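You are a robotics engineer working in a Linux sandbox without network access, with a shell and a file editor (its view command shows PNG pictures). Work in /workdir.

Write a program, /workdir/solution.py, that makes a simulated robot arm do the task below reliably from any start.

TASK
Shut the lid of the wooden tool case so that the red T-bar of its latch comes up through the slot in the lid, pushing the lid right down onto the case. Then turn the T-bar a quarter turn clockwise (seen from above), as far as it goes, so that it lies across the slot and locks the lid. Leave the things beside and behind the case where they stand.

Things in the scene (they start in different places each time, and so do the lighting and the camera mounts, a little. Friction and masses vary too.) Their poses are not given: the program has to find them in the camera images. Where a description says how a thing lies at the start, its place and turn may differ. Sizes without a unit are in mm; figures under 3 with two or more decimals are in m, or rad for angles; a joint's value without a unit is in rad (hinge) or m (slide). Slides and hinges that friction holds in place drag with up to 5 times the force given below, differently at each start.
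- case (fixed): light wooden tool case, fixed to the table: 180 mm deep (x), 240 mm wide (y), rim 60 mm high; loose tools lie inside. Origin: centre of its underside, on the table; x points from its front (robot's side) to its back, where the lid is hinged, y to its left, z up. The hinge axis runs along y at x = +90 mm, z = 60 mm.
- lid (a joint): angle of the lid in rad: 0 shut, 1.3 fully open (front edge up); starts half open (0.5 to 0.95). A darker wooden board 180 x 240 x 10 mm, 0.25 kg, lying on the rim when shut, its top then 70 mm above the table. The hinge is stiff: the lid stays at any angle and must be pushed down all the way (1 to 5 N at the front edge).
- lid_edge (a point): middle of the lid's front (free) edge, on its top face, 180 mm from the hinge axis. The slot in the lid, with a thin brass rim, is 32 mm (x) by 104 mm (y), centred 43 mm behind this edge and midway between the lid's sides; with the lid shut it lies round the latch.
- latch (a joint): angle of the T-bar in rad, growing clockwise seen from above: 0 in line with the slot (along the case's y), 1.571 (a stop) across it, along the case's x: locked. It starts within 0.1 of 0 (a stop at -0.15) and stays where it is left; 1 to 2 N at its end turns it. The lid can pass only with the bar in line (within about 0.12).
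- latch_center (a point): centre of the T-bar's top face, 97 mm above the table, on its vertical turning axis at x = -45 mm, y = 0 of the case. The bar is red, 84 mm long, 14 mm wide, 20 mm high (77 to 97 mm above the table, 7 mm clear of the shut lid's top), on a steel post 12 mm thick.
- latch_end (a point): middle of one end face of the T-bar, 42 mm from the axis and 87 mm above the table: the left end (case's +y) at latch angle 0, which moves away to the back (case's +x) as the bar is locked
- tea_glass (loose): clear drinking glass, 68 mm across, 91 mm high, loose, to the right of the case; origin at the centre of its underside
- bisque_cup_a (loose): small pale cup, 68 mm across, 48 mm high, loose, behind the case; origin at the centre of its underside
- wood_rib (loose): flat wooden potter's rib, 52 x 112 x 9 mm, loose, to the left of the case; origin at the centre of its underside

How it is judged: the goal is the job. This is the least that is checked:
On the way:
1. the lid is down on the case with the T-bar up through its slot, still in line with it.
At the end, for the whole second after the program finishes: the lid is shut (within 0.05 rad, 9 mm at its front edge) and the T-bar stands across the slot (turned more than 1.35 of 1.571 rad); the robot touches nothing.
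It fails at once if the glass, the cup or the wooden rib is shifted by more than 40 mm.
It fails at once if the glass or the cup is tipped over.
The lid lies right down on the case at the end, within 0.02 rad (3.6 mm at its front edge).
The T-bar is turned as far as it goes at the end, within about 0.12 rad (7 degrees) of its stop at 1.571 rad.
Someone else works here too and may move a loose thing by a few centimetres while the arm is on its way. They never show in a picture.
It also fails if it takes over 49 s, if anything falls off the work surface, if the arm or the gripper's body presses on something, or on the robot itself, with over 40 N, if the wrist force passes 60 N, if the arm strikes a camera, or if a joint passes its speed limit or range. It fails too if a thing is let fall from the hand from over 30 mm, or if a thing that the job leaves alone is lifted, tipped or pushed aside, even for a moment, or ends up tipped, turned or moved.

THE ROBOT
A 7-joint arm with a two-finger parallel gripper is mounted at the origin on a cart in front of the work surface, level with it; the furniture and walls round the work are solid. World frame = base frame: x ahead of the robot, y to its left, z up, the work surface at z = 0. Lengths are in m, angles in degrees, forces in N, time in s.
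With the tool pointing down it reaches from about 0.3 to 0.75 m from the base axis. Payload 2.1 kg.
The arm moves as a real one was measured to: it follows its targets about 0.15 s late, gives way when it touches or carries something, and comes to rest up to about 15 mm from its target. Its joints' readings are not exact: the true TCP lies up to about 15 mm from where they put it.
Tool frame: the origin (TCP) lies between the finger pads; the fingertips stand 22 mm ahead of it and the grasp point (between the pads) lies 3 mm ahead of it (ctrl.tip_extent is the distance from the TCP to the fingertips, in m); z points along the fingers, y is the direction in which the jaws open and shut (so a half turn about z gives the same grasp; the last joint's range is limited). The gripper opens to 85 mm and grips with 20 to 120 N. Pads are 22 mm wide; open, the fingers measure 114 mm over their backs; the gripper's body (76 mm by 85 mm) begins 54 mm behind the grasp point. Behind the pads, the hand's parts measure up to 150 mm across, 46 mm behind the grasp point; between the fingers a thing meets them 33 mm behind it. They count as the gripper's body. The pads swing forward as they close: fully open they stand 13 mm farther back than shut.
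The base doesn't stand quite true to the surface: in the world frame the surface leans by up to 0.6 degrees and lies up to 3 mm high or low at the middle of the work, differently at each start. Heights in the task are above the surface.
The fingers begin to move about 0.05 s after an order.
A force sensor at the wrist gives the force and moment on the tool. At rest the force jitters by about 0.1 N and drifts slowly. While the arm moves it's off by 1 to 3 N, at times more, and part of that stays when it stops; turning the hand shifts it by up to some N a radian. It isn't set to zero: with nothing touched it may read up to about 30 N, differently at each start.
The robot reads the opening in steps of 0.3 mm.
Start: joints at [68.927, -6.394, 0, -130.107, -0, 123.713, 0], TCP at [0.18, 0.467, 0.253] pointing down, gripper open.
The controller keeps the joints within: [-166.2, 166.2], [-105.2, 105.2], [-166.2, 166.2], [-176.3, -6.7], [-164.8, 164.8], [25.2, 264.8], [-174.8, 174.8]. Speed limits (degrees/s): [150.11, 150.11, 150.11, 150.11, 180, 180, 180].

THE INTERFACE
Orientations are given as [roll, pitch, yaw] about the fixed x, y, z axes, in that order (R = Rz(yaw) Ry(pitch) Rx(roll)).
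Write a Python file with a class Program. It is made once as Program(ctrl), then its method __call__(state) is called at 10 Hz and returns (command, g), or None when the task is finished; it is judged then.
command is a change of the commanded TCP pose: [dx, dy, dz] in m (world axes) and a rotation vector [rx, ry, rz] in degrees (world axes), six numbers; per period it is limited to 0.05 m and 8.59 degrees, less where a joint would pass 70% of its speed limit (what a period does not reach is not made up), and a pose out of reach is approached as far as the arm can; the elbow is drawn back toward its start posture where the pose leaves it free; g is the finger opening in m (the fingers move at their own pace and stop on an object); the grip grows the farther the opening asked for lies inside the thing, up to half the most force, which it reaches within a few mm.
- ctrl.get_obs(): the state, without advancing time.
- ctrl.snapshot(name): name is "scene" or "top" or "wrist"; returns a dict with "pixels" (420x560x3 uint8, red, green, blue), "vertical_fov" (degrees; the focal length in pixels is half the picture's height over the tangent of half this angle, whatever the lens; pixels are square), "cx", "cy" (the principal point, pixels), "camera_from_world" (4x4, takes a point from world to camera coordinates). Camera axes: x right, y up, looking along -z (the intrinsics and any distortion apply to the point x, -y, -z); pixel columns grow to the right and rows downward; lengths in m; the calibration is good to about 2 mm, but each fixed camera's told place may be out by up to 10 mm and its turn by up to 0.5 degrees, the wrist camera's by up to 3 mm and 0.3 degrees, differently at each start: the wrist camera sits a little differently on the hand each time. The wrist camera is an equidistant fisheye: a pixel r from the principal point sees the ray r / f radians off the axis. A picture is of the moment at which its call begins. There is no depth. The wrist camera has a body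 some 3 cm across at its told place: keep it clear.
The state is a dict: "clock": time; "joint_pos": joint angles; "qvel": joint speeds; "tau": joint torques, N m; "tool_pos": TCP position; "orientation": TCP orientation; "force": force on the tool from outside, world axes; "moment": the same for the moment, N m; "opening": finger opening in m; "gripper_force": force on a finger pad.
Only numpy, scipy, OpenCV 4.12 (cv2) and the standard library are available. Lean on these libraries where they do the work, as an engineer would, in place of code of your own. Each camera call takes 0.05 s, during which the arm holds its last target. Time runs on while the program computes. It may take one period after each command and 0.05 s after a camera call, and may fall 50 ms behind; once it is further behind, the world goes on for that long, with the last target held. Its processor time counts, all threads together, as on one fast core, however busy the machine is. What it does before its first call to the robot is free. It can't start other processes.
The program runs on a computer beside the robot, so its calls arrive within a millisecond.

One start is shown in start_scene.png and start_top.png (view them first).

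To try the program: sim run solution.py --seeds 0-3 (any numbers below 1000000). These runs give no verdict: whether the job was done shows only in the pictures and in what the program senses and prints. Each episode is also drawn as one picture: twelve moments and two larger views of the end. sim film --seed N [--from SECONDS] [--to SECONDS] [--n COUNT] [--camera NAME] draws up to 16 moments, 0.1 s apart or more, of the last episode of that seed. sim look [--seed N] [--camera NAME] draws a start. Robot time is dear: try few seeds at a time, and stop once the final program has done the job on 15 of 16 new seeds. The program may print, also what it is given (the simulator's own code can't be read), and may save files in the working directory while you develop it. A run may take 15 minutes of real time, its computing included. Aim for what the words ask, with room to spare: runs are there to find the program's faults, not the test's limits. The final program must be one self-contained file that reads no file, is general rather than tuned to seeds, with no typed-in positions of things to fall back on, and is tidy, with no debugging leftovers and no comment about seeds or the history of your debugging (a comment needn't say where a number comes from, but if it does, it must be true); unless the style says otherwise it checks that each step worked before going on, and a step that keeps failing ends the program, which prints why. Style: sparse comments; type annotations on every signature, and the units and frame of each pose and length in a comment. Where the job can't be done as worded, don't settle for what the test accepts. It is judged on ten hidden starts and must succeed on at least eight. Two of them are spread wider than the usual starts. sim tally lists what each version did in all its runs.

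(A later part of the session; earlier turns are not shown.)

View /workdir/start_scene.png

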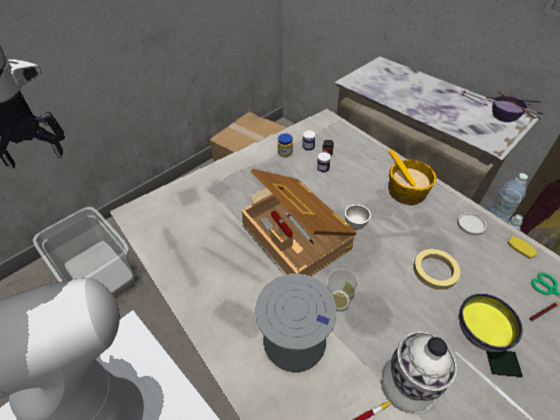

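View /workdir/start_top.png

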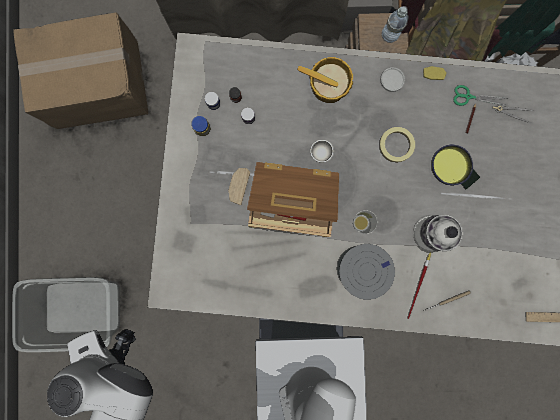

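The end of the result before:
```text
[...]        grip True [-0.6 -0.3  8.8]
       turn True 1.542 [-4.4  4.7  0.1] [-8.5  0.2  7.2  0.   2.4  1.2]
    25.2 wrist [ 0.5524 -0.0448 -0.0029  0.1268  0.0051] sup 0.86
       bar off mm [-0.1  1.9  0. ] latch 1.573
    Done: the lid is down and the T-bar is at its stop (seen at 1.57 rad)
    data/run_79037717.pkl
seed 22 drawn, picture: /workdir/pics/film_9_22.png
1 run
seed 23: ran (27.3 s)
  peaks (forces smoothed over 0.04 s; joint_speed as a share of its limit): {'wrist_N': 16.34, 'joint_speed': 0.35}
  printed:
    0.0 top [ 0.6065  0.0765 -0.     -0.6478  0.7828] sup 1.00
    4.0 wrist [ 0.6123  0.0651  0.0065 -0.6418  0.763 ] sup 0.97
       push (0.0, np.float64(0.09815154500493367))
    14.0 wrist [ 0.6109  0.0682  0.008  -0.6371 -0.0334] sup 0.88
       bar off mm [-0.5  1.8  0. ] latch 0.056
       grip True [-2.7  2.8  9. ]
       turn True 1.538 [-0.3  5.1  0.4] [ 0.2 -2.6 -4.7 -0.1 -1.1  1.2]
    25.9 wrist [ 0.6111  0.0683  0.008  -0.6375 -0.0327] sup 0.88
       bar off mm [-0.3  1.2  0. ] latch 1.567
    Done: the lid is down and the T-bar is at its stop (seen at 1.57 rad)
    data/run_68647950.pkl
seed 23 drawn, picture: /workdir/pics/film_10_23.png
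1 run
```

```bash
cd /workdir; sim film --seed 22 --from 14 --to 24 --n 8; sim film --seed 18 --from 4.5 --to 11.5 --n 8; ls -t pics | head -3; python3 -c "
import cv2,glob,os,numpy as np
f=sorted(glob.glob('pics/*'),key=os.path.getmtime)[-2:]
cv2.imwrite('dev/m.png',np.vstack([cv2.imread(x) for x in f]))"; cat solution.py
```

View /workdir/dev/m.png

```text
picture: /workdir/pics/part_0_22.png
picture: /workdir/pics/part_1_18.png
part_1_18.png
part_0_22.png
film_10_23.png
"""Shut the tool case's lid with the fingertips, then grip its T-bar and turn it to the stop.

Lengths are in m, angles in rad, forces in N, moments in N m and times in s. Poses are in the
world frame unless marked "case frame" (origin under the case's centre, x to the hinge, z up).
"""
from typing import Any, Generator, Iterator, Optional

import cv2
import numpy as np
from scipy.ndimage import map_coordinates
from scipy.optimize import least_squares
from scipy.spatial.transform import Rotation

Array = np.ndarray
Order = tuple[list[float], float]  # TCP step (m and degrees, world axes), finger opening (m)
Steps = Generator[Order, None, Any]

PERIOD = 0.1  # s
UP = np.array([0.0, 0.0, 1.0])  # world
LEVEL = np.array([1.0, 1.0, 0.0])  # keeps the horizontal part of a world vector
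STILL = np.zeros(3)

CASE_DEPTH, CASE_WIDTH, LID_THICKNESS = 0.180, 0.240, 0.010  # m
HINGE = np.array([0.090, 0.0, 0.060])  # m, case frame
BAR_CENTRE = np.array([-0.045, 0.0, 0.087])  # m, case frame
BAR_LENGTH, BAR_WIDTH = 0.084, 0.014  # m
LATCH_STOP = np.pi / 2  # rad, clockwise from the slot
PAD_WIDTH, FULL_OPENING = 0.022, 0.085  # m

VIEW_POSITION = np.array([0.020, 0.0, 0.220])  # TCP above the shut lid, m, case frame
PUSH_RADIUS, PUSH_SIDE = 0.158, 0.088  # m from the hinge axis, m to the left of the lid's middle
GRIP_CLEARANCE = 0.009  # m, fingertips above the shut lid
GRIP_OPENING = 0.048  # m
SEAT_FORCE, MAX_FORCE = 10.0, 36.0  # N above the hinge's drag, N in all
BUMP_FORCE = 14.0  # N
STOP_MOMENT = 0.8  # N m
LID_TOLERANCE, LATCH_TOLERANCE = 0.04, 0.06  # rad, as seen by the wrist camera
CASE_WARMTH = 0.65  # as a share of the lid's
MIN_SUPPORT = 0.55  # share of the case's outline that must show in a picture
ATTEMPTS = 3
LAST_START = 37.0  # s, no attempt begins later


class Failure(Exception):
    """A step cannot be completed."""


def wrap(angle: float) -> float:
    return (angle + np.pi) % (2 * np.pi) - np.pi


def rot_z(angle: float) -> Array:
    c, s = np.cos(angle), np.sin(angle)
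    return np.array([[c, -s, 0.0], [s, c, 0.0], [0.0, 0.0, 1.0]])


def pointing_down(yaw: float) -> Rotation:
    return Rotation.from_euler("xyz", [np.pi, 0.0, yaw])


def to_world(pose: Array, points: Array) -> Array:
    # pose starts with x, y, z (m) and yaw (rad), world; points in m, in the pose's frame
    return points @ rot_z(pose[3]).T + pose[:3]


def swing(points: Array, angle: float) -> Array:
    # points of the shut lid -> the same with the lid open by angle (m, case frame)
    c, s = np.cos(angle), np.sin(angle)
    return (points - HINGE) @ np.array([[c, 0.0, -s], [0.0, 1.0, 0.0], [s, 0.0, c]]) + HINGE


def box(depth: float, width: float, bottom: float, top: float) -> Array:
    # corners (m) of a box centred on its frame's z axis
    return np.array([[x * depth, y * width, z] for x in (-0.5, 0.5) for y in (-0.5, 0.5) for z in (bottom, top)])


def case_model(case: Array) -> Array:
    # case: x, y, z (m) and yaw (rad) of the case frame in the world, then the lid's angle (rad)
    lid = swing(box(CASE_DEPTH, CASE_WIDTH, HINGE[2], HINGE[2] + LID_THICKNESS), case[4])
    return to_world(case, np.array([lid, box(CASE_DEPTH, CASE_WIDTH, 0.0, HINGE[2])]))


class View:
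    """A calibrated picture, reduced to colour ratios that shade and shadow leave alone."""

    def __init__(self, shot: dict[str, Any], fisheye: bool) -> None:
        rgb = np.log(cv2.GaussianBlur(shot["pixels"].astype(np.float32), (0, 0), 0.5) + 6.0)
        warmth, redness = rgb[..., 0] - rgb[..., 2], rgb[..., 0] - rgb[..., 1]
        self.warmth = warmth - np.median(warmth[::4, ::4])  # lid > case > table
        self.redness = redness  # T-bar > lid
        self.fisheye = fisheye
        self.focal = rgb.shape[0] / 2 / np.tan(np.radians(shot["vertical_fov"]) / 2)  # pixels
        self.centre = np.array([shot["cx"], shot["cy"]])  # pixels
        transform = np.asarray(shot["camera_from_world"])
        self.axes = np.diag([1.0, -1.0, -1.0]) @ transform[:3, :3]  # rows: right, down, ahead; world
        self.eye = -transform[:3, :3].T @ transform[:3, 3]  # m, world

    def project(self, points: Array) -> Array:
        # points (m, world) -> pixels (column, row)
        local = (points - self.eye) @ self.axes.T
        side, depth = local[..., :2], local[..., 2:]
        if not self.fisheye:
            return self.centre + self.focal * side / depth
        radius = np.linalg.norm(side, axis=-1, keepdims=True) + 1e-12
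        return self.centre + self.focal * np.arctan2(radius, depth) * side / radius

    def on_plane(self, pixels: Array, height: float) -> Array:
        # pixels (column, row) -> points (m, world) on the plane z = height
        side = (pixels - self.centre) / self.focal
        if self.fisheye:
            radius = np.linalg.norm(side, axis=-1, keepdims=True) + 1e-12
            side = side * np.tan(radius) / radius
        rays = np.column_stack([side, np.ones(len(side))]) @ self.axes
        return self.eye + rays * (height - self.eye[2]) / rays[:, 2:]

    def covered_by(self, corners: Array) -> Array:
        # mask of the pixels inside a box with these corners (m, world)
        mask = np.zeros(self.warmth.shape, np.uint8)
        pixels = np.clip(self.project(corners), 0, np.array(mask.shape[::-1]) - 1).astype(np.int32)
        return cv2.fillConvexPoly(mask, cv2.convexHull(pixels), 1) > 0

    def rectangles(self, mask: Array, height: float) -> list[tuple[Array, float, float]]:
        # per blob on the plane z = height: pose (m, yaw of the short axis in rad; world), length, width (m)
        mask = cv2.morphologyEx(mask.astype(np.uint8), cv2.MORPH_OPEN, np.ones((3, 3), np.uint8))
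        found = []
        for contour in cv2.findContours(mask, cv2.RETR_EXTERNAL, cv2.CHAIN_APPROX_SIMPLE)[0]:
            if cv2.contourArea(contour) > 100:
                flat = self.on_plane(contour[:, 0], height)[:, :2]
                (x, y), (a, b), turn = cv2.minAreaRect(flat.astype(np.float32))
                yaw = np.radians(turn + (90 if a > b else 0))
                found.append((np.array([x, y, height, yaw]), max(a, b), min(a, b)))
        return found


def outline(corners: Array) -> tuple[Array, Array]:
    """Sample the visible outlines of projected boxes: weights on the corners, and outward normals."""
    weights, normals, nearer = [], [], []
    for index, pixels in enumerate(corners.astype(np.float32)):
        hull = cv2.convexHull(pixels, returnPoints=False)[:, 0]
        for a, b in zip(hull, np.roll(hull, -1)):
            edge = pixels[b] - pixels[a]
            length = np.linalg.norm(edge)
            for share in np.linspace(0, 1, min(int(length / 4), 16) + 2)[1:-1]:
                point = (pixels[a] + share * edge).tolist()
                if all(cv2.pointPolygonTest(other, point, True) < -4 for other in nearer):
                    row = np.zeros(corners.shape[:2])
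                    row[index, [a, b]] = 1 - share, share
                    weights.append(row.ravel())
                    normals.append([edge[1] / length, -edge[0] / length])
        nearer.append(pixels[hull])
    return np.array(weights), np.array(normals)


def fit_case(view: View, guess: Array, spread: Array, reaches: tuple[int, ...]) -> tuple[Array, float]:
    """Pull the case's outline onto steps in warmth, searching each of the reaches (pixels) in turn.

    guess and its uncertainty, spread, are as for case_model. Returns the fitted case and its
    support: the share of the outline that lies on a step.
    """
    params, support = guess, 0.0
    for reach in reaches:
        weights, normals = outline(view.project(case_model(params)))
        start = view.project(weights @ case_model(params).reshape(-1, 3))
        offsets = np.arange(-reach - 1.5, reach + 1.6, 0.25)
        lines = start[:, None] + offsets[:, None] * normals[:, None]
        profiles = map_coordinates(view.warmth, [lines[..., 1], lines[..., 0]], order=1, mode="nearest")
        profiles /= max(np.percentile(view.warmth[view.covered_by(case_model(params)[0])], 70), 0.3)
        on_lid = weights[:, :8].any(axis=1, keepdims=True)
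        profiles = np.where(on_lid, profiles.clip(CASE_WARMTH, 1.0), profiles.clip(0.1, CASE_WARMTH))
        drops = -np.gradient(cv2.GaussianBlur(profiles, (13, 1), 3.0), 0.25, axis=1)[:, 6:-6]
        drops *= 1 - 0.4 * np.abs(offsets[6:-6]) / reach  # of two like steps, the nearer
        seen = drops.max(axis=1) > 0.04
        if seen.sum() < 10:
            return params, 0.0
        edges = start + offsets[6 + drops.argmax(axis=1), None] * normals

        def misses(trial: Array) -> Array:
            pixels = view.project(weights @ case_model(trial).reshape(-1, 3))
            return np.sum((pixels - edges) * normals, axis=1)[seen]

        def residuals(trial: Array) -> Array:
            return np.concatenate([misses(trial), (trial - guess) / spread])

        params = least_squares(residuals, params, x_scale=spread, loss="cauchy",
                               f_scale=max(0.7, reach / 5), max_nfev=12).x
        support = float(np.sum(np.abs(misses(params)) < 1.5) / len(seen))
    return params, support


def find_case(view: View) -> tuple[Array, float]:
    """Try each lid-sized wooden patch of the top view; returns the best case (see case_model) and its support."""
    spread = np.array([0.05, 0.05, 1e-4, 0.5, 0.3])  # as for case_model
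    lid_centre = np.array([0.0, 0.0, HINGE[2] + LID_THICKNESS])  # m, case frame
    best = np.zeros(5), 0.0
    for level in (0.5, 0.6, 0.4, 0.7, 0.3):
        for pose, length, width in view.rectangles(view.warmth > level, swing(lid_centre, 0.7)[2]):
            if not (0.8 < length / CASE_WIDTH < 1.4 and 0.2 < width / CASE_DEPTH < 1.3):
                continue
            pose[3] = wrap(2 * pose[3]) / 2  # the hinge is on the far side
            for angle in (0.55, 0.85):
                guess = np.array([*to_world(pose, -swing(lid_centre, angle))[:2], 0.0, pose[3], angle])
                case, support = fit_case(view, guess, spread, (12, 6, 3))
                if support > best[1] and 0.3 < case[4] < 1.35:
                    best = case, support
        if best[1] > 0.85:
            break
    return best


def refine_case(view: View, guess: Array) -> tuple[Array, float]:
    """Fit the case (see case_model) from starts round a guess; returns the best fit and its support."""
    spread = np.array([0.02, 0.02, 0.01, 0.1, 0.2])  # as for case_model
    best = guess, 0.0
    for dx, dy in ((0.0, 0.0), (0.025, 0.0), (0.0, -0.025), (-0.025, 0.0), (0.0, 0.025)):  # m, world
        case, support = fit_case(view, guess + [dx, dy, 0.0, 0.0, 0.0], spread, (32, 20, 12, 6, 3))
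        if support > best[1] and abs(case[4] - guess[4]) < 0.3:
            best = case, support
        if best[1] > 0.85:
            break
    return best


def find_bar(view: View, case: Array) -> Optional[Array]:
    """Find the T-bar above the shut lid: its centre (m) and the yaw of its short axis (rad), world."""
    expected = to_world(case, BAR_CENTRE)  # m, world
    wood, paint = np.percentile(view.redness[view.covered_by(case_model(case)[0])], [50, 98])
    red = (view.redness > (wood + paint) / 2).astype(np.uint8)
    red = cv2.morphologyEx(red, cv2.MORPH_CLOSE, np.ones((17, 17), np.uint8))  # bridges the steel post
    for bar, length, width in view.rectangles(red, expected[2]):
        if 0.8 < length / BAR_LENGTH < 1.25 and width < 2 * BAR_WIDTH and np.linalg.norm(bar[:3] - expected) < 0.012:
            halfway = case[3] - LATCH_STOP / 2
            bar[3] = halfway + wrap(2 * (bar[3] - halfway)) / 2
            return bar
    return None


class Program:
    def __init__(self, ctrl: Any) -> None:
        cv2.setNumThreads(1)
        self.ctrl = ctrl
        self.state: dict[str, Any] = {}
        self.opening = FULL_OPENING  # m
        self.steps = self.job()

    def __call__(self, state: dict[str, Any]) -> Optional[Order]:
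        self.state = state
        return next(self.steps, None)

    @property
    def position(self) -> Array:  # TCP, m, world
        return np.array(self.state["tool_pos"], float)

    @property
    def yaw(self) -> float:  # TCP, rad, world
        return float(np.radians(self.state["orientation"][2]))

    @property
    def wrench(self) -> Array:  # N and N m, world axes, not zeroed
        return np.concatenate([self.state["force"], self.state["moment"]])

    def attempts(self) -> Iterator[int]:
        return (attempt for attempt in range(ATTEMPTS) if attempt == 0 or self.state["clock"] < LAST_START)

    def step(self, shift: Array = STILL, turn: Array = STILL) -> Order:
        # shift (m) and rotation vector (rad) of the commanded pose, world axes
        return [*shift, *np.degrees(turn)], self.opening

    def hold(self, duration: float) -> Steps:
        """Stand still; returns the wrench at rest."""
        readings = []
        for _ in range(round(duration / PERIOD)):
            yield self.step()
            readings.append(self.wrench)
        return np.mean(readings[-3:], axis=0)

    def glide(self, shift: Array, turn: Array, speed: float) -> Steps:
        # shift (m) and rotation vector (rad), world axes; mean speed in m/s
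        duration = max(np.linalg.norm(shift) / speed, np.linalg.norm(turn) / 0.8, 0.4)
        eased = (1 - np.cos(np.linspace(0, np.pi, int(np.ceil(duration / PERIOD)) + 1))) / 2
        for share in np.diff(eased):
            yield self.step(share * shift, share * turn)
        yield from self.hold(0.3)

    def error_to(self, position: Array, yaw: float) -> tuple[Array, Array]:
        # from the TCP to a pose pointing down (m, rad, world): shift (m) and rotation vector (rad)
        rotation = Rotation.from_euler("xyz", self.state["orientation"], degrees=True)
        return position - self.position, (pointing_down(yaw) * rotation.inv()).as_rotvec()

    def move(self, position: Array, yaw: float, tolerance: float, speed: float = 0.18) -> Steps:
        """Move through free space, backing off from a bump; returns whether the TCP got there."""
        # position and tolerance in m, yaw in rad, world; mean speed in m/s
        zero = self.wrench
        shift, turn = self.error_to(position, yaw)
        for order in self.glide(shift, turn, speed):
            yield order
            if np.linalg.norm((self.wrench - zero)[:3]) > BUMP_FORCE:
                print("The hand met something on its way and backs off")
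                yield from self.glide(-0.04 * shift / np.linalg.norm(shift), STILL, 0.1)
                return False
        for _ in range(12):
            shift, turn = self.error_to(position, yaw)
            if np.linalg.norm(shift) < tolerance and np.linalg.norm(turn) < 10 * tolerance:
                break
            yield self.step(0.25 * np.clip(shift, -0.01, 0.01), 0.2 * np.clip(turn, -0.05, 0.05))
        return np.linalg.norm(position - self.position) < 2.5 * tolerance

    def locate_case(self) -> Steps:
        """Returns the case (see case_model) as the top camera sees it."""
        for _ in self.attempts():
            case, support = find_case(View(self.ctrl.snapshot("top"), fisheye=False))
            if support > MIN_SUPPORT:
                return case
            yield from self.hold(0.2)
        raise Failure("the top camera does not show the case")

    def inspect(self, guess: Array) -> Steps:
        """Returns the case and the bar (see find_bar) seen from the wrist, which shares the joints' errors."""
        self.opening = FULL_OPENING
        for attempt in self.attempts():
            rise = PUSH_RADIUS * np.sin(guess[4]) + 0.04 * attempt  # m
            yield from self.move(to_world(guess, VIEW_POSITION + rise * UP), guess[3], 0.015)
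            yield from self.hold(0.2)
            view = View(self.ctrl.snapshot("wrist"), fisheye=True)
            case, support = refine_case(view, guess)
            if support > MIN_SUPPORT:
                return case, find_bar(view, case)
        raise Failure("the wrist camera does not show the case")

    def push_position(self, case: Array, angle: float) -> Array:
        # TCP (m, world) at which the fingertips' near edge touches a lid open by angle (rad)
        contact = swing(HINGE + [-PUSH_RADIUS, PUSH_SIDE, LID_THICKNESS], angle)
        return to_world(case, contact + [PAD_WIDTH / 2, 0.0, self.ctrl.tip_extent])

    def pushed_angle(self, case: Array) -> float:
        # the inverse of push_position: the lid's angle (rad) if it touches the fingertips
        x, _, z = (self.position - case[:3]) @ rot_z(case[3]) - [PAD_WIDTH / 2, 0.0, self.ctrl.tip_extent] - HINGE
        return float(np.arctan2(z, -x) - np.arcsin(LID_THICKNESS / np.hypot(x, z)))

    def push_lid(self, case: Array) -> Steps:
        """Push the lid along its arc with the fingers shut, then lift off.

        Returns the lid's angle (rad) and the TCP's height (m, world) when the rim was felt, else None.
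        """
        self.opening = 0.0
        ordered = case[4] + 0.16  # rad along the lid's arc
        start = self.push_position(case, ordered)  # TCP, m, world
        if not ((yield from self.move(start + 0.04 * UP, case[3], 0.02))
                and (yield from self.move(start, case[3], 0.005, speed=0.1))):
            return case[4], None
        zero = yield from self.hold(0.3)
        drags, angles, height = [0.0], [ordered] * 4, None
        while ordered > angles[-1] - 0.5 and angles[-1] > -0.12:
            angle = self.pushed_angle(case)
            angles.append(angle)
            force = (self.wrench - zero)[:3] @ rot_z(case[3]) @ [np.sin(angle), 0.0, np.cos(angle)]
            if angle > 0.12:
                drags.append(force)
            elif angles[-4] - angle < 0.004 and force > min(np.median(drags[-8:]) + SEAT_FORCE, MAX_FORCE):
                height = self.position[2]
                break
            if force > MAX_FORCE:
                break
            advance = 0.025 if angle > 0.16 and force < 0.7 * MAX_FORCE else 0.01
            yield self.step(self.push_position(case, ordered - advance) - self.push_position(case, ordered))
            ordered -= advance
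        yield from self.hold(0.2)
        away = self.push_position(case, angles[-1] + 0.1) - self.push_position(case, ordered)  # m, world axes
        yield from self.glide(away + 0.035 * UP, STILL, 0.1)
        return max(angles[-1], 0.0), height

    def shut_lid(self, case: Array) -> Steps:
        """Returns the case, the bar, and the TCP's height (m, world) with the fingertips on the shut lid."""
        for _ in self.attempts():
            angle, height = yield from self.push_lid(case)
            case, bar = yield from self.inspect(np.append(case[:4], angle))
            if height is None or case[4] > LID_TOLERANCE:
                problem = f"the lid does not seat on the rim (seen at {case[4]:.2f} rad)"
            elif bar is None:
                problem = "the T-bar does not show above the lid"
            else:
                return case, bar, height
        raise Failure(problem)

    def grip_bar(self, bar: Array, height: float) -> Steps:
        """Returns whether the bar is held; the arguments are as from shut_lid."""
        grip, yaw = np.append(bar[:2], height + GRIP_CLEARANCE), bar[3] + np.pi / 2  # TCP, m and rad, world
        self.opening = GRIP_OPENING
        if not ((yield from self.move(grip + 0.035 * UP, yaw, 0.003))
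                and (yield from self.move(grip, yaw, 0.003, speed=0.04))):
            return False
        self.opening = 0.0
        before = self.position  # TCP, m, world
        yield from self.hold(0.6)
        yield self.step((self.position - before) * LEVEL)
        return abs(self.state["opening"] - BAR_WIDTH) < 0.005

    def turn_bar(self, case: Array) -> Steps:
        """Turn the held bar clockwise; returns whether its stop was felt."""
        zero = yield from self.hold(0.2)
        followed = self.position  # TCP, m, world
        allowance = wrap(self.yaw - case[3]) + 0.35  # rad
        while allowance > 0:
            if (self.wrench - zero)[5] > STOP_MOMENT:
                yield from self.hold(0.3)
                return True
            # the target goes where an off-centre grip draws the hand, which spares the post
            shift = 0.6 * (self.position - followed) * LEVEL  # m, world axes
            advance = 0.055 if wrap(self.yaw - case[3]) > 0.28 else 0.018
            followed += shift
            allowance -= advance
            yield self.step(shift, -advance * UP)
        return False

    def lock_latch(self, case: Array, bar: Array, height: float) -> Steps:
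        """Returns the latch's angle (rad) seen afterwards; the arguments are as from shut_lid."""
        for _ in self.attempts():
            held = yield from self.grip_bar(bar, height)
            stopped = held and (yield from self.turn_bar(case))
            if held:
                bar = np.append(bar[:3], self.yaw - np.pi / 2)
            self.opening = GRIP_OPENING
            yield from self.hold(0.5)
            yield from self.glide(0.05 * UP, STILL, 0.07)
            case, seen = yield from self.inspect(np.append(case[:4], 0.0))
            if seen is None or case[4] > LID_TOLERANCE:
                problem = "the T-bar does not show above a shut lid"
                continue
            bar = seen
            angle = wrap(case[3] - bar[3])
            if stopped and angle > LATCH_STOP - LATCH_TOLERANCE:
                return angle
            problem = f"the T-bar is not {'felt and seen at its stop' if held else 'gripped'} ({angle:.2f} rad)"
        raise Failure(problem)

    def job(self) -> Steps:
        try:
            guess = yield from self.locate_case()
            case, _ = yield from self.inspect(guess)
            case, bar, height = yield from self.shut_lid(case)
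            angle = yield from self.lock_latch(case, bar, height)
            print(f"Done: the lid is down and the T-bar is at its stop (seen at {angle:.2f} rad)")
        except Failure as failure:
            print(f"Stopped: {failure}")
```

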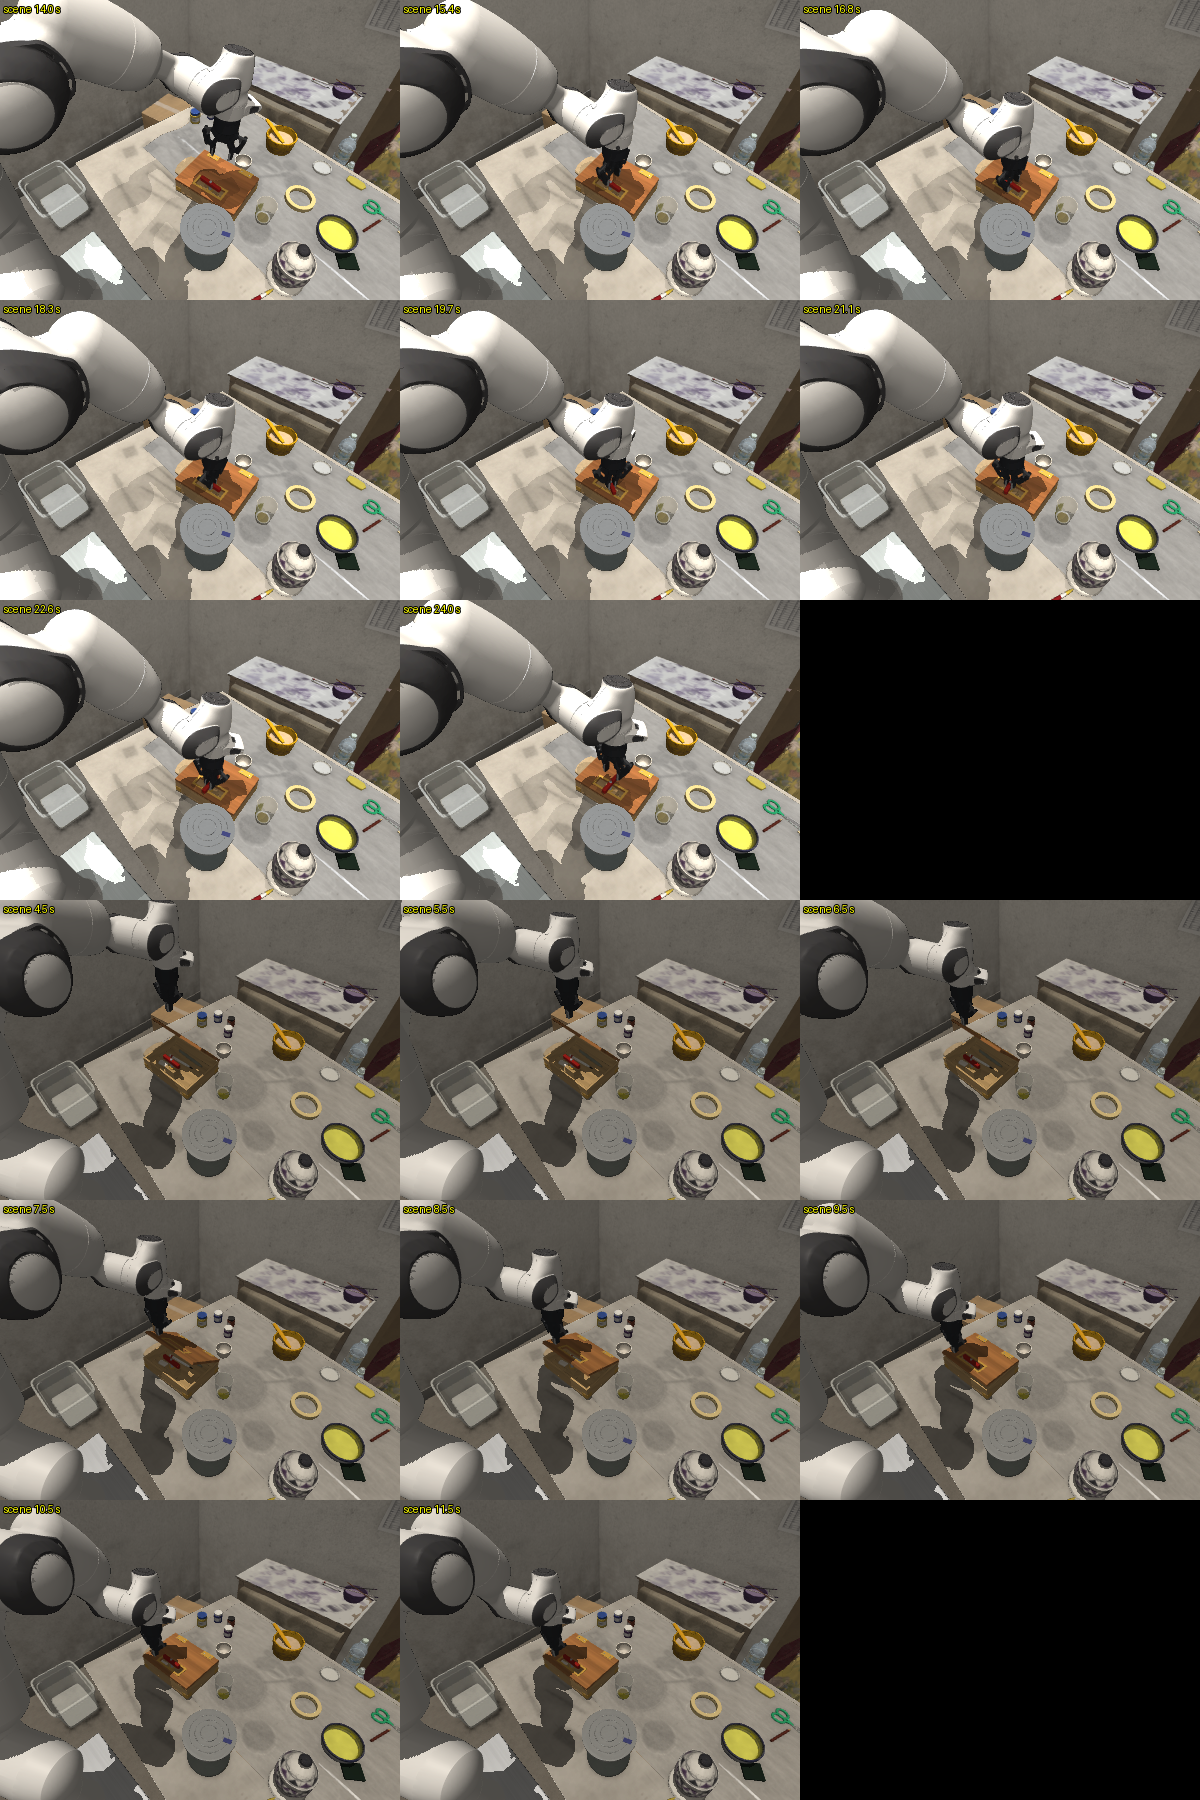

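```bash
cd /workdir; python3 - <<'E'
s=open('solution.py').read()
def rep(a,b):
    global s
    assert s.count(a)==1,a
    s=s.replace(a,b)
rep("= 0.04, 0.06  # rad, as seen by the wrist camera","= 0.08, 0.06  # rad; the wrist camera's cross-check of what was felt")
rep("LAST_START = 37.0  # s, no attempt begins later","LAST_START = 34.0  # s, no retry begins later")
rep("[50, 98]","[50, 99]")
rep('''            if angle > 0.12:
                drags.append(force)
            elif angles[-4] - angle < 0.004 and force > min(np.median(drags[-8:]) + SEAT_FORCE, MAX_FORCE):
''','''            drag = np.median(drags[-8:]) if case[4] > 0.3 else np.inf  # a short swing cannot measure it
            if angle > 0.12:
                drags.append(force)
            elif angles[-4] - angle < 0.004 and force > min(drag + SEAT_FORCE, 0.9 * MAX_FORCE):
''')
rep("def pointing_down(yaw: float) -> Rotation:\n","def pointing_down(yaw: float) -> Rotation:\n    # TCP orientation; yaw in rad, world\n")
rep("then the lid's angle (rad)\n","then the lid's angle (rad)\n    # -> corners of the lid and of the body (m, world)\n")
rep("Sample the visible outlines of projected boxes: weights on the corners, and outward normals.","Sample the visible outlines of boxes (pixels, nearest first): corner weights and outward normals.")
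rep("Returns the lid's angle (rad) and the TCP's height (m, world) when the rim was felt, else None.","Returns the lid's angle (rad) and the TCP's height (m, world), which is None unless the rim was felt.")
open('solution.py','w').write(s)
E
sim run solution.py --seeds 1000-1003; sim run solution.py --seeds 1004-1007
```

```text
seed 1000: ran (26.5 s)
  peaks (forces smoothed over 0.04 s; joint_speed as a share of its limit): {'wrist_N': 15.19, 'joint_speed': 0.36}
  printed:
    Done: the lid is down and the T-bar is at its stop (seen at 1.56 rad)
seed 1001: ran (26.3 s)
  peaks (forces smoothed over 0.04 s; joint_speed as a share of its limit): {'wrist_N': 18.16, 'joint_speed': 0.37}
  printed:
    Done: the lid is down and the T-bar is at its stop (seen at 1.57 rad)
seed 1002: ran (27.4 s)
  peaks (forces smoothed over 0.04 s; joint_speed as a share of its limit): {'wrist_N': 17.49, 'joint_speed': 0.35}
  printed:
    Done: the lid is down and the T-bar is at its stop (seen at 1.57 rad)
seed 1003: ran (27.0 s)
  peaks (forces smoothed over 0.04 s; joint_speed as a share of its limit): {'wrist_N': 18.6, 'joint_speed': 0.38}
  printed:
    Done: the lid is down and the T-bar is at its stop (seen at 1.57 rad)
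seed 1000 drawn, picture: /workdir/pics/film_14_1000.png
seed 1001 drawn, picture: /workdir/pics/film_14_1001.png
seed 1002 drawn, picture: /workdir/pics/film_14_1002.png
seed 1003 drawn, picture: /workdir/pics/film_14_1003.png
4 run
seed 1004: ran (27.4 s)
  peaks (forces smoothed over 0.04 s; joint_speed as a share of its limit): {'wrist_N': 19.17, 'joint_speed': 0.37}
  printed:
    Done: the lid is down and the T-bar is at its stop (seen at 1.57 rad)
seed 1005: ran (26.5 s)
  peaks (forces smoothed over 0.04 s; joint_speed as a share of its limit): {'wrist_N': 15.06, 'joint_speed': 0.36}
  printed:
    Done: the lid is down and the T-bar is at its stop (seen at 1.57 rad)
seed 1006: ran (27.0 s)
  peaks (forces smoothed over 0.04 s; joint_speed as a share of its limit): {'wrist_N': 18.38, 'joint_speed': 0.36}
  printed:
    Done: the lid is down and the T-bar is at its stop (seen at 1.57 rad)
seed 1007: ran (26.3 s, 0.1 s of it while the program computed)
  peaks (forces smoothed over 0.04 s; joint_speed as a share of its limit): {'wrist_N': 16.81, 'joint_speed': 0.37}
  printed:
    Done: the lid is down and the T-bar is at its stop (seen at 1.57 rad)
seed 1004 drawn, picture: /workdir/pics/film_18_1004.png
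seed 1005 drawn, picture: /workdir/pics/film_18_1005.png
seed 1006 drawn, picture: /workdir/pics/film_18_1006.png
seed 1007 drawn, picture: /workdir/pics/film_18_1007.png
4 run
```

```bash
cd /workdir; sim run solution.py --seeds 1008-1011 | grep -v drawn; sim run solution.py --seeds 1012-1015 | grep -v drawn; python3 -c "
import cv2,glob,numpy as np
t=[]
for s in range(1000,1016):
    im=cv2.imread(glob.glob(f'pics/film_*_{s}.png')[0])
    a=im[60:190,80:230]; b=im[510:640,980:1130]; w=im[770:1030,100:470]
    t.append(np.hstack([cv2.resize(a,None,fx=2,fy=2),cv2.resize(b,None,fx=2,fy=2),w]))
for k,n in ((0,'m'),(8,'m2')): cv2.imwrite(f'dev/{n}.png',np.vstack([np.hstack(t[i:i+2]) for i in range(k,k+8,2)]))
"; sim tally
```

View /workdir/dev/m.png

View /workdir/dev/m2.png

```text
seed 1008: ran (26.8 s)
  peaks (forces smoothed over 0.04 s; joint_speed as a share of its limit): {'wrist_N': 20.63, 'joint_speed': 0.38}
  printed:
    Done: the lid is down and the T-bar is at its stop (seen at 1.57 rad)
seed 1009: ran (27.8 s)
  peaks (forces smoothed over 0.04 s; joint_speed as a share of its limit): {'wrist_N': 18.92, 'joint_speed': 0.37}
  printed:
    Done: the lid is down and the T-bar is at its stop (seen at 1.56 rad)
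seed 1010: ran (27.1 s)
  peaks (forces smoothed over 0.04 s; joint_speed as a share of its limit): {'wrist_N': 16.7, 'joint_speed': 0.37}
  printed:
    Done: the lid is down and the T-bar is at its stop (seen at 1.58 rad)
seed 1011: ran (25.82 s, 0.42 s of it while the program computed)
  peaks (forces smoothed over 0.04 s; joint_speed as a share of its limit): {'wrist_N': 19.38, 'joint_speed': 0.37}
  printed:
    Done: the lid is down and the T-bar is at its stop (seen at 1.58 rad)
4 run
seed 1012: ran (25.6 s)
  peaks (forces smoothed over 0.04 s; joint_speed as a share of its limit): {'wrist_N': 19.27, 'joint_speed': 0.39}
  printed:
    Done: the lid is down and the T-bar is at its stop (seen at 1.57 rad)
seed 1013: ran (27.3 s)
  peaks (forces smoothed over 0.04 s; joint_speed as a share of its limit): {'wrist_N': 16.91, 'joint_speed': 0.38}
  printed:
    Done: the lid is down and the T-bar is at its stop (seen at 1.58 rad)
seed 1014: ran (27.1 s)
  peaks (forces smoothed over 0.04 s; joint_speed as a share of its limit): {'wrist_N': 16.71, 'joint_speed': 0.37}
  printed:
    Done: the lid is down and the T-bar is at its stop (seen at 1.57 rad)
seed 1015: ran (25.27 s, 0.07 s of it while the program computed)
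  peaks (forces smoothed over 0.04 s; joint_speed as a share of its limit): {'wrist_N': 15.82, 'joint_speed': 0.38}
  printed:
    Done: the lid is down and the T-bar is at its stop (seen at 1.57 rad)
4 run
version 1, dev/dump.py: 1 runs, on seeds 0; peak wrist force 0 N, highest fall 0 mm, largest shift of a thing to be left alone 0 mm
version 2, dev/logged.py: 1 runs, on seeds 0; peak wrist force 19 N, highest fall 0 mm, largest shift of a thing to be left alone 0 mm
version 3, dev/logged.py: 4 runs, on seeds 1-4; peak wrist force 18 N, highest fall 0 mm, largest shift of a thing to be left alone 0 mm
version 4, dev/logged.py: 4 runs, on seeds 13,18,22-23; peak wrist force 19 N, highest fall 0 mm, largest shift of a thing to be left alone 0 mm
version 5, solution.py as it stands: 16 runs, on seeds 1000-1015; peak wrist force 21 N, highest fall 0 mm, largest shift of a thing to be left alone 0 mm
```

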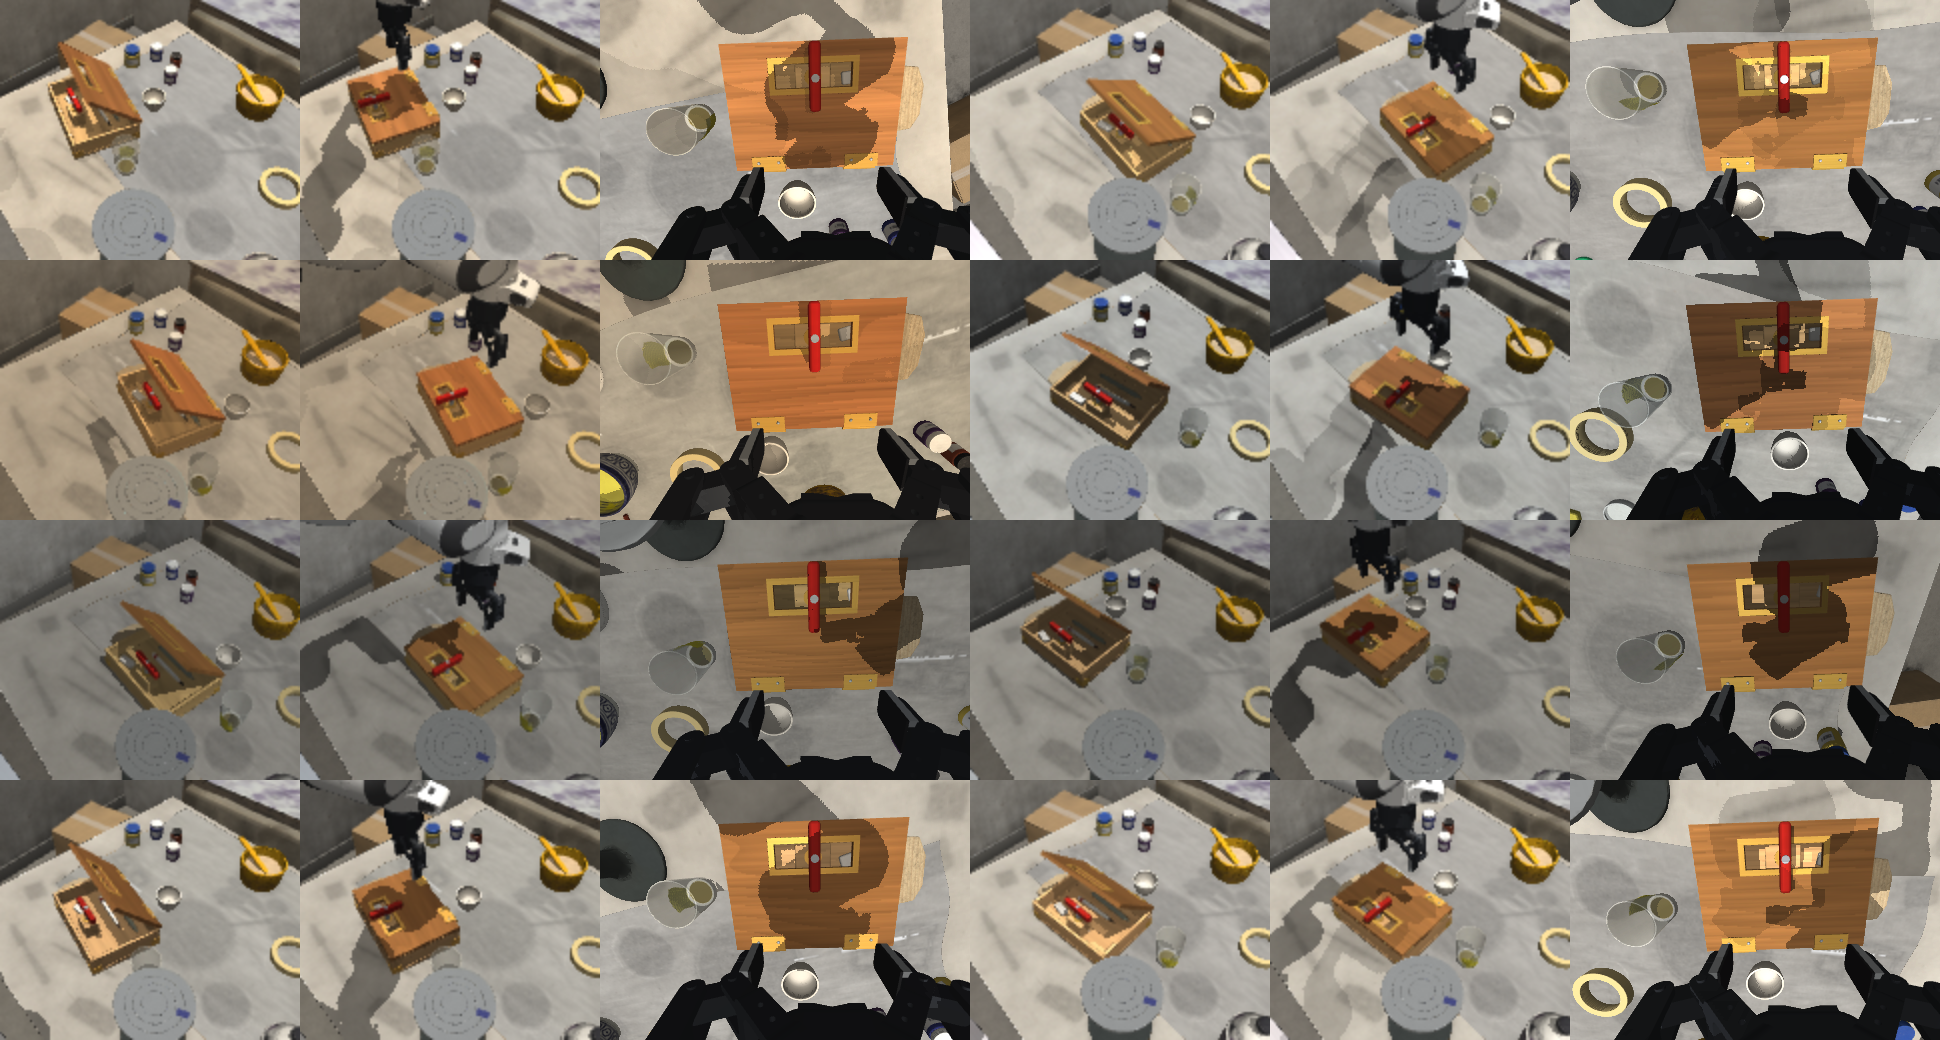

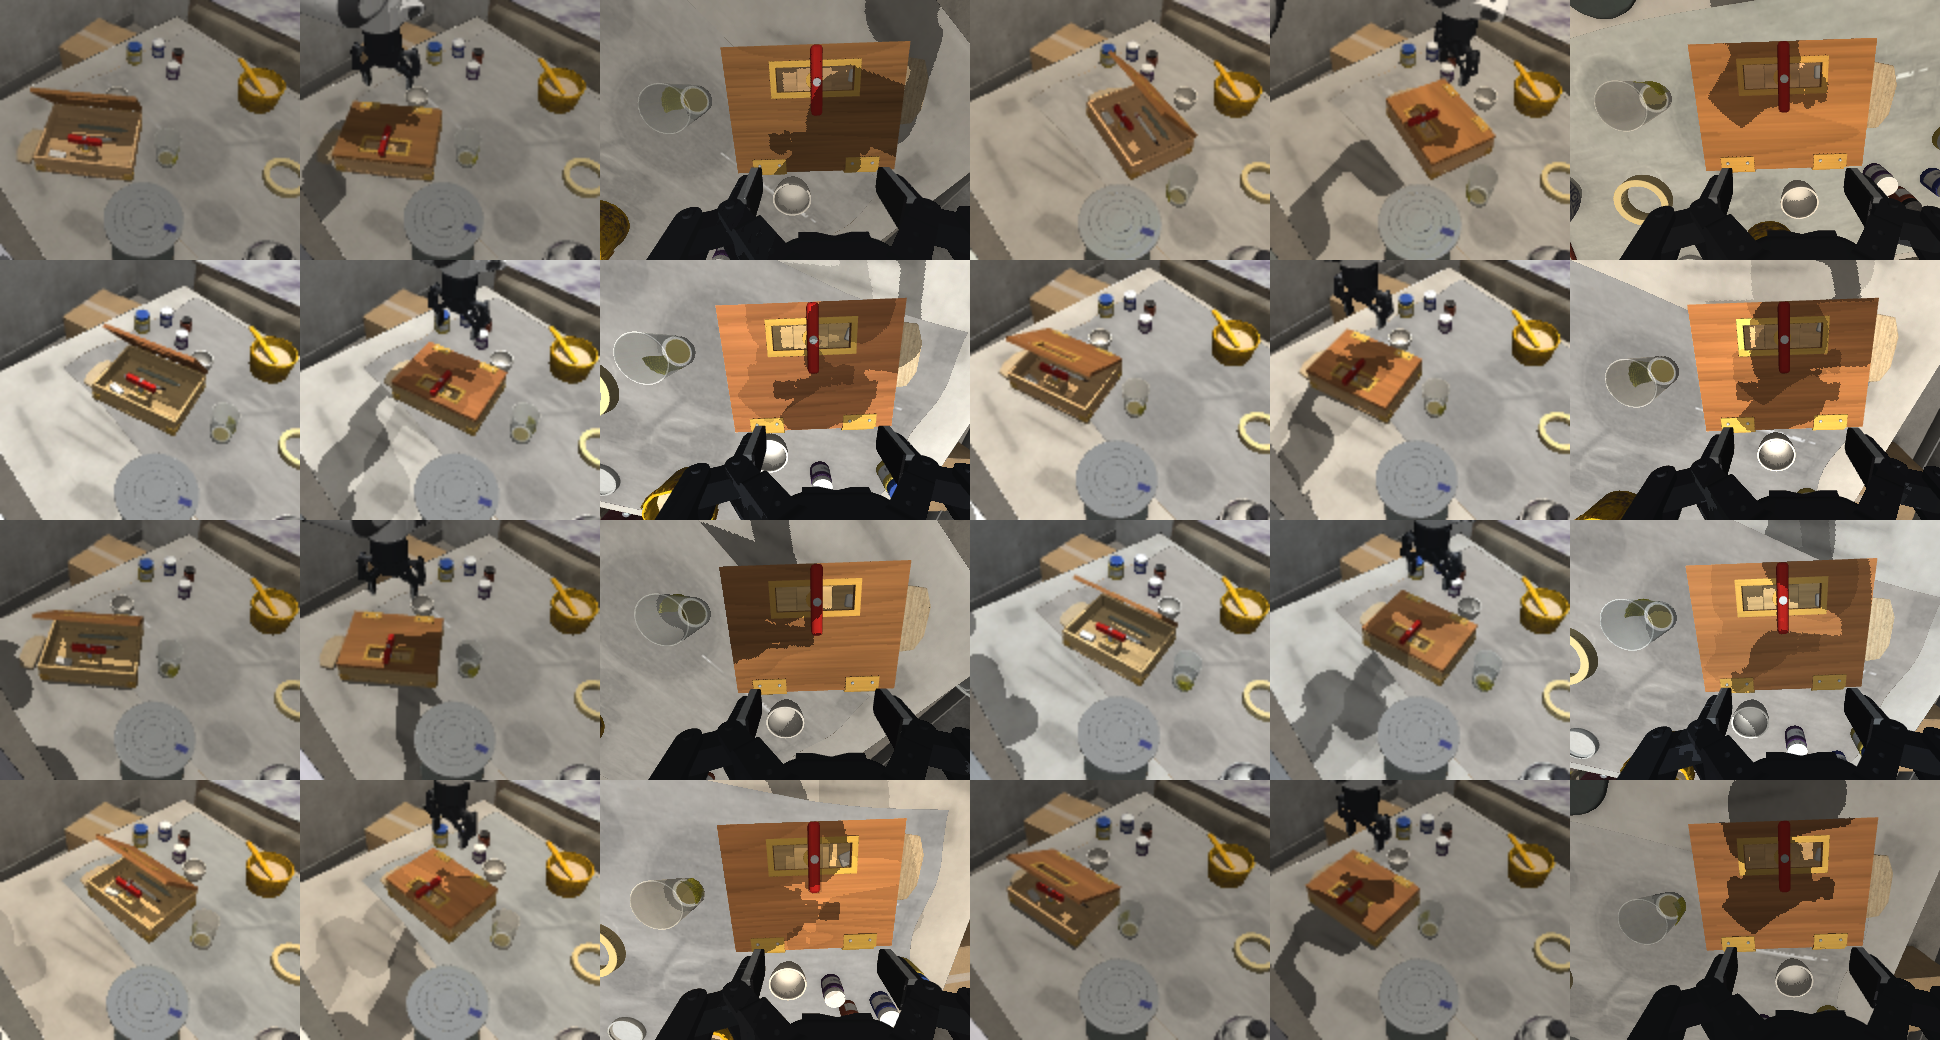

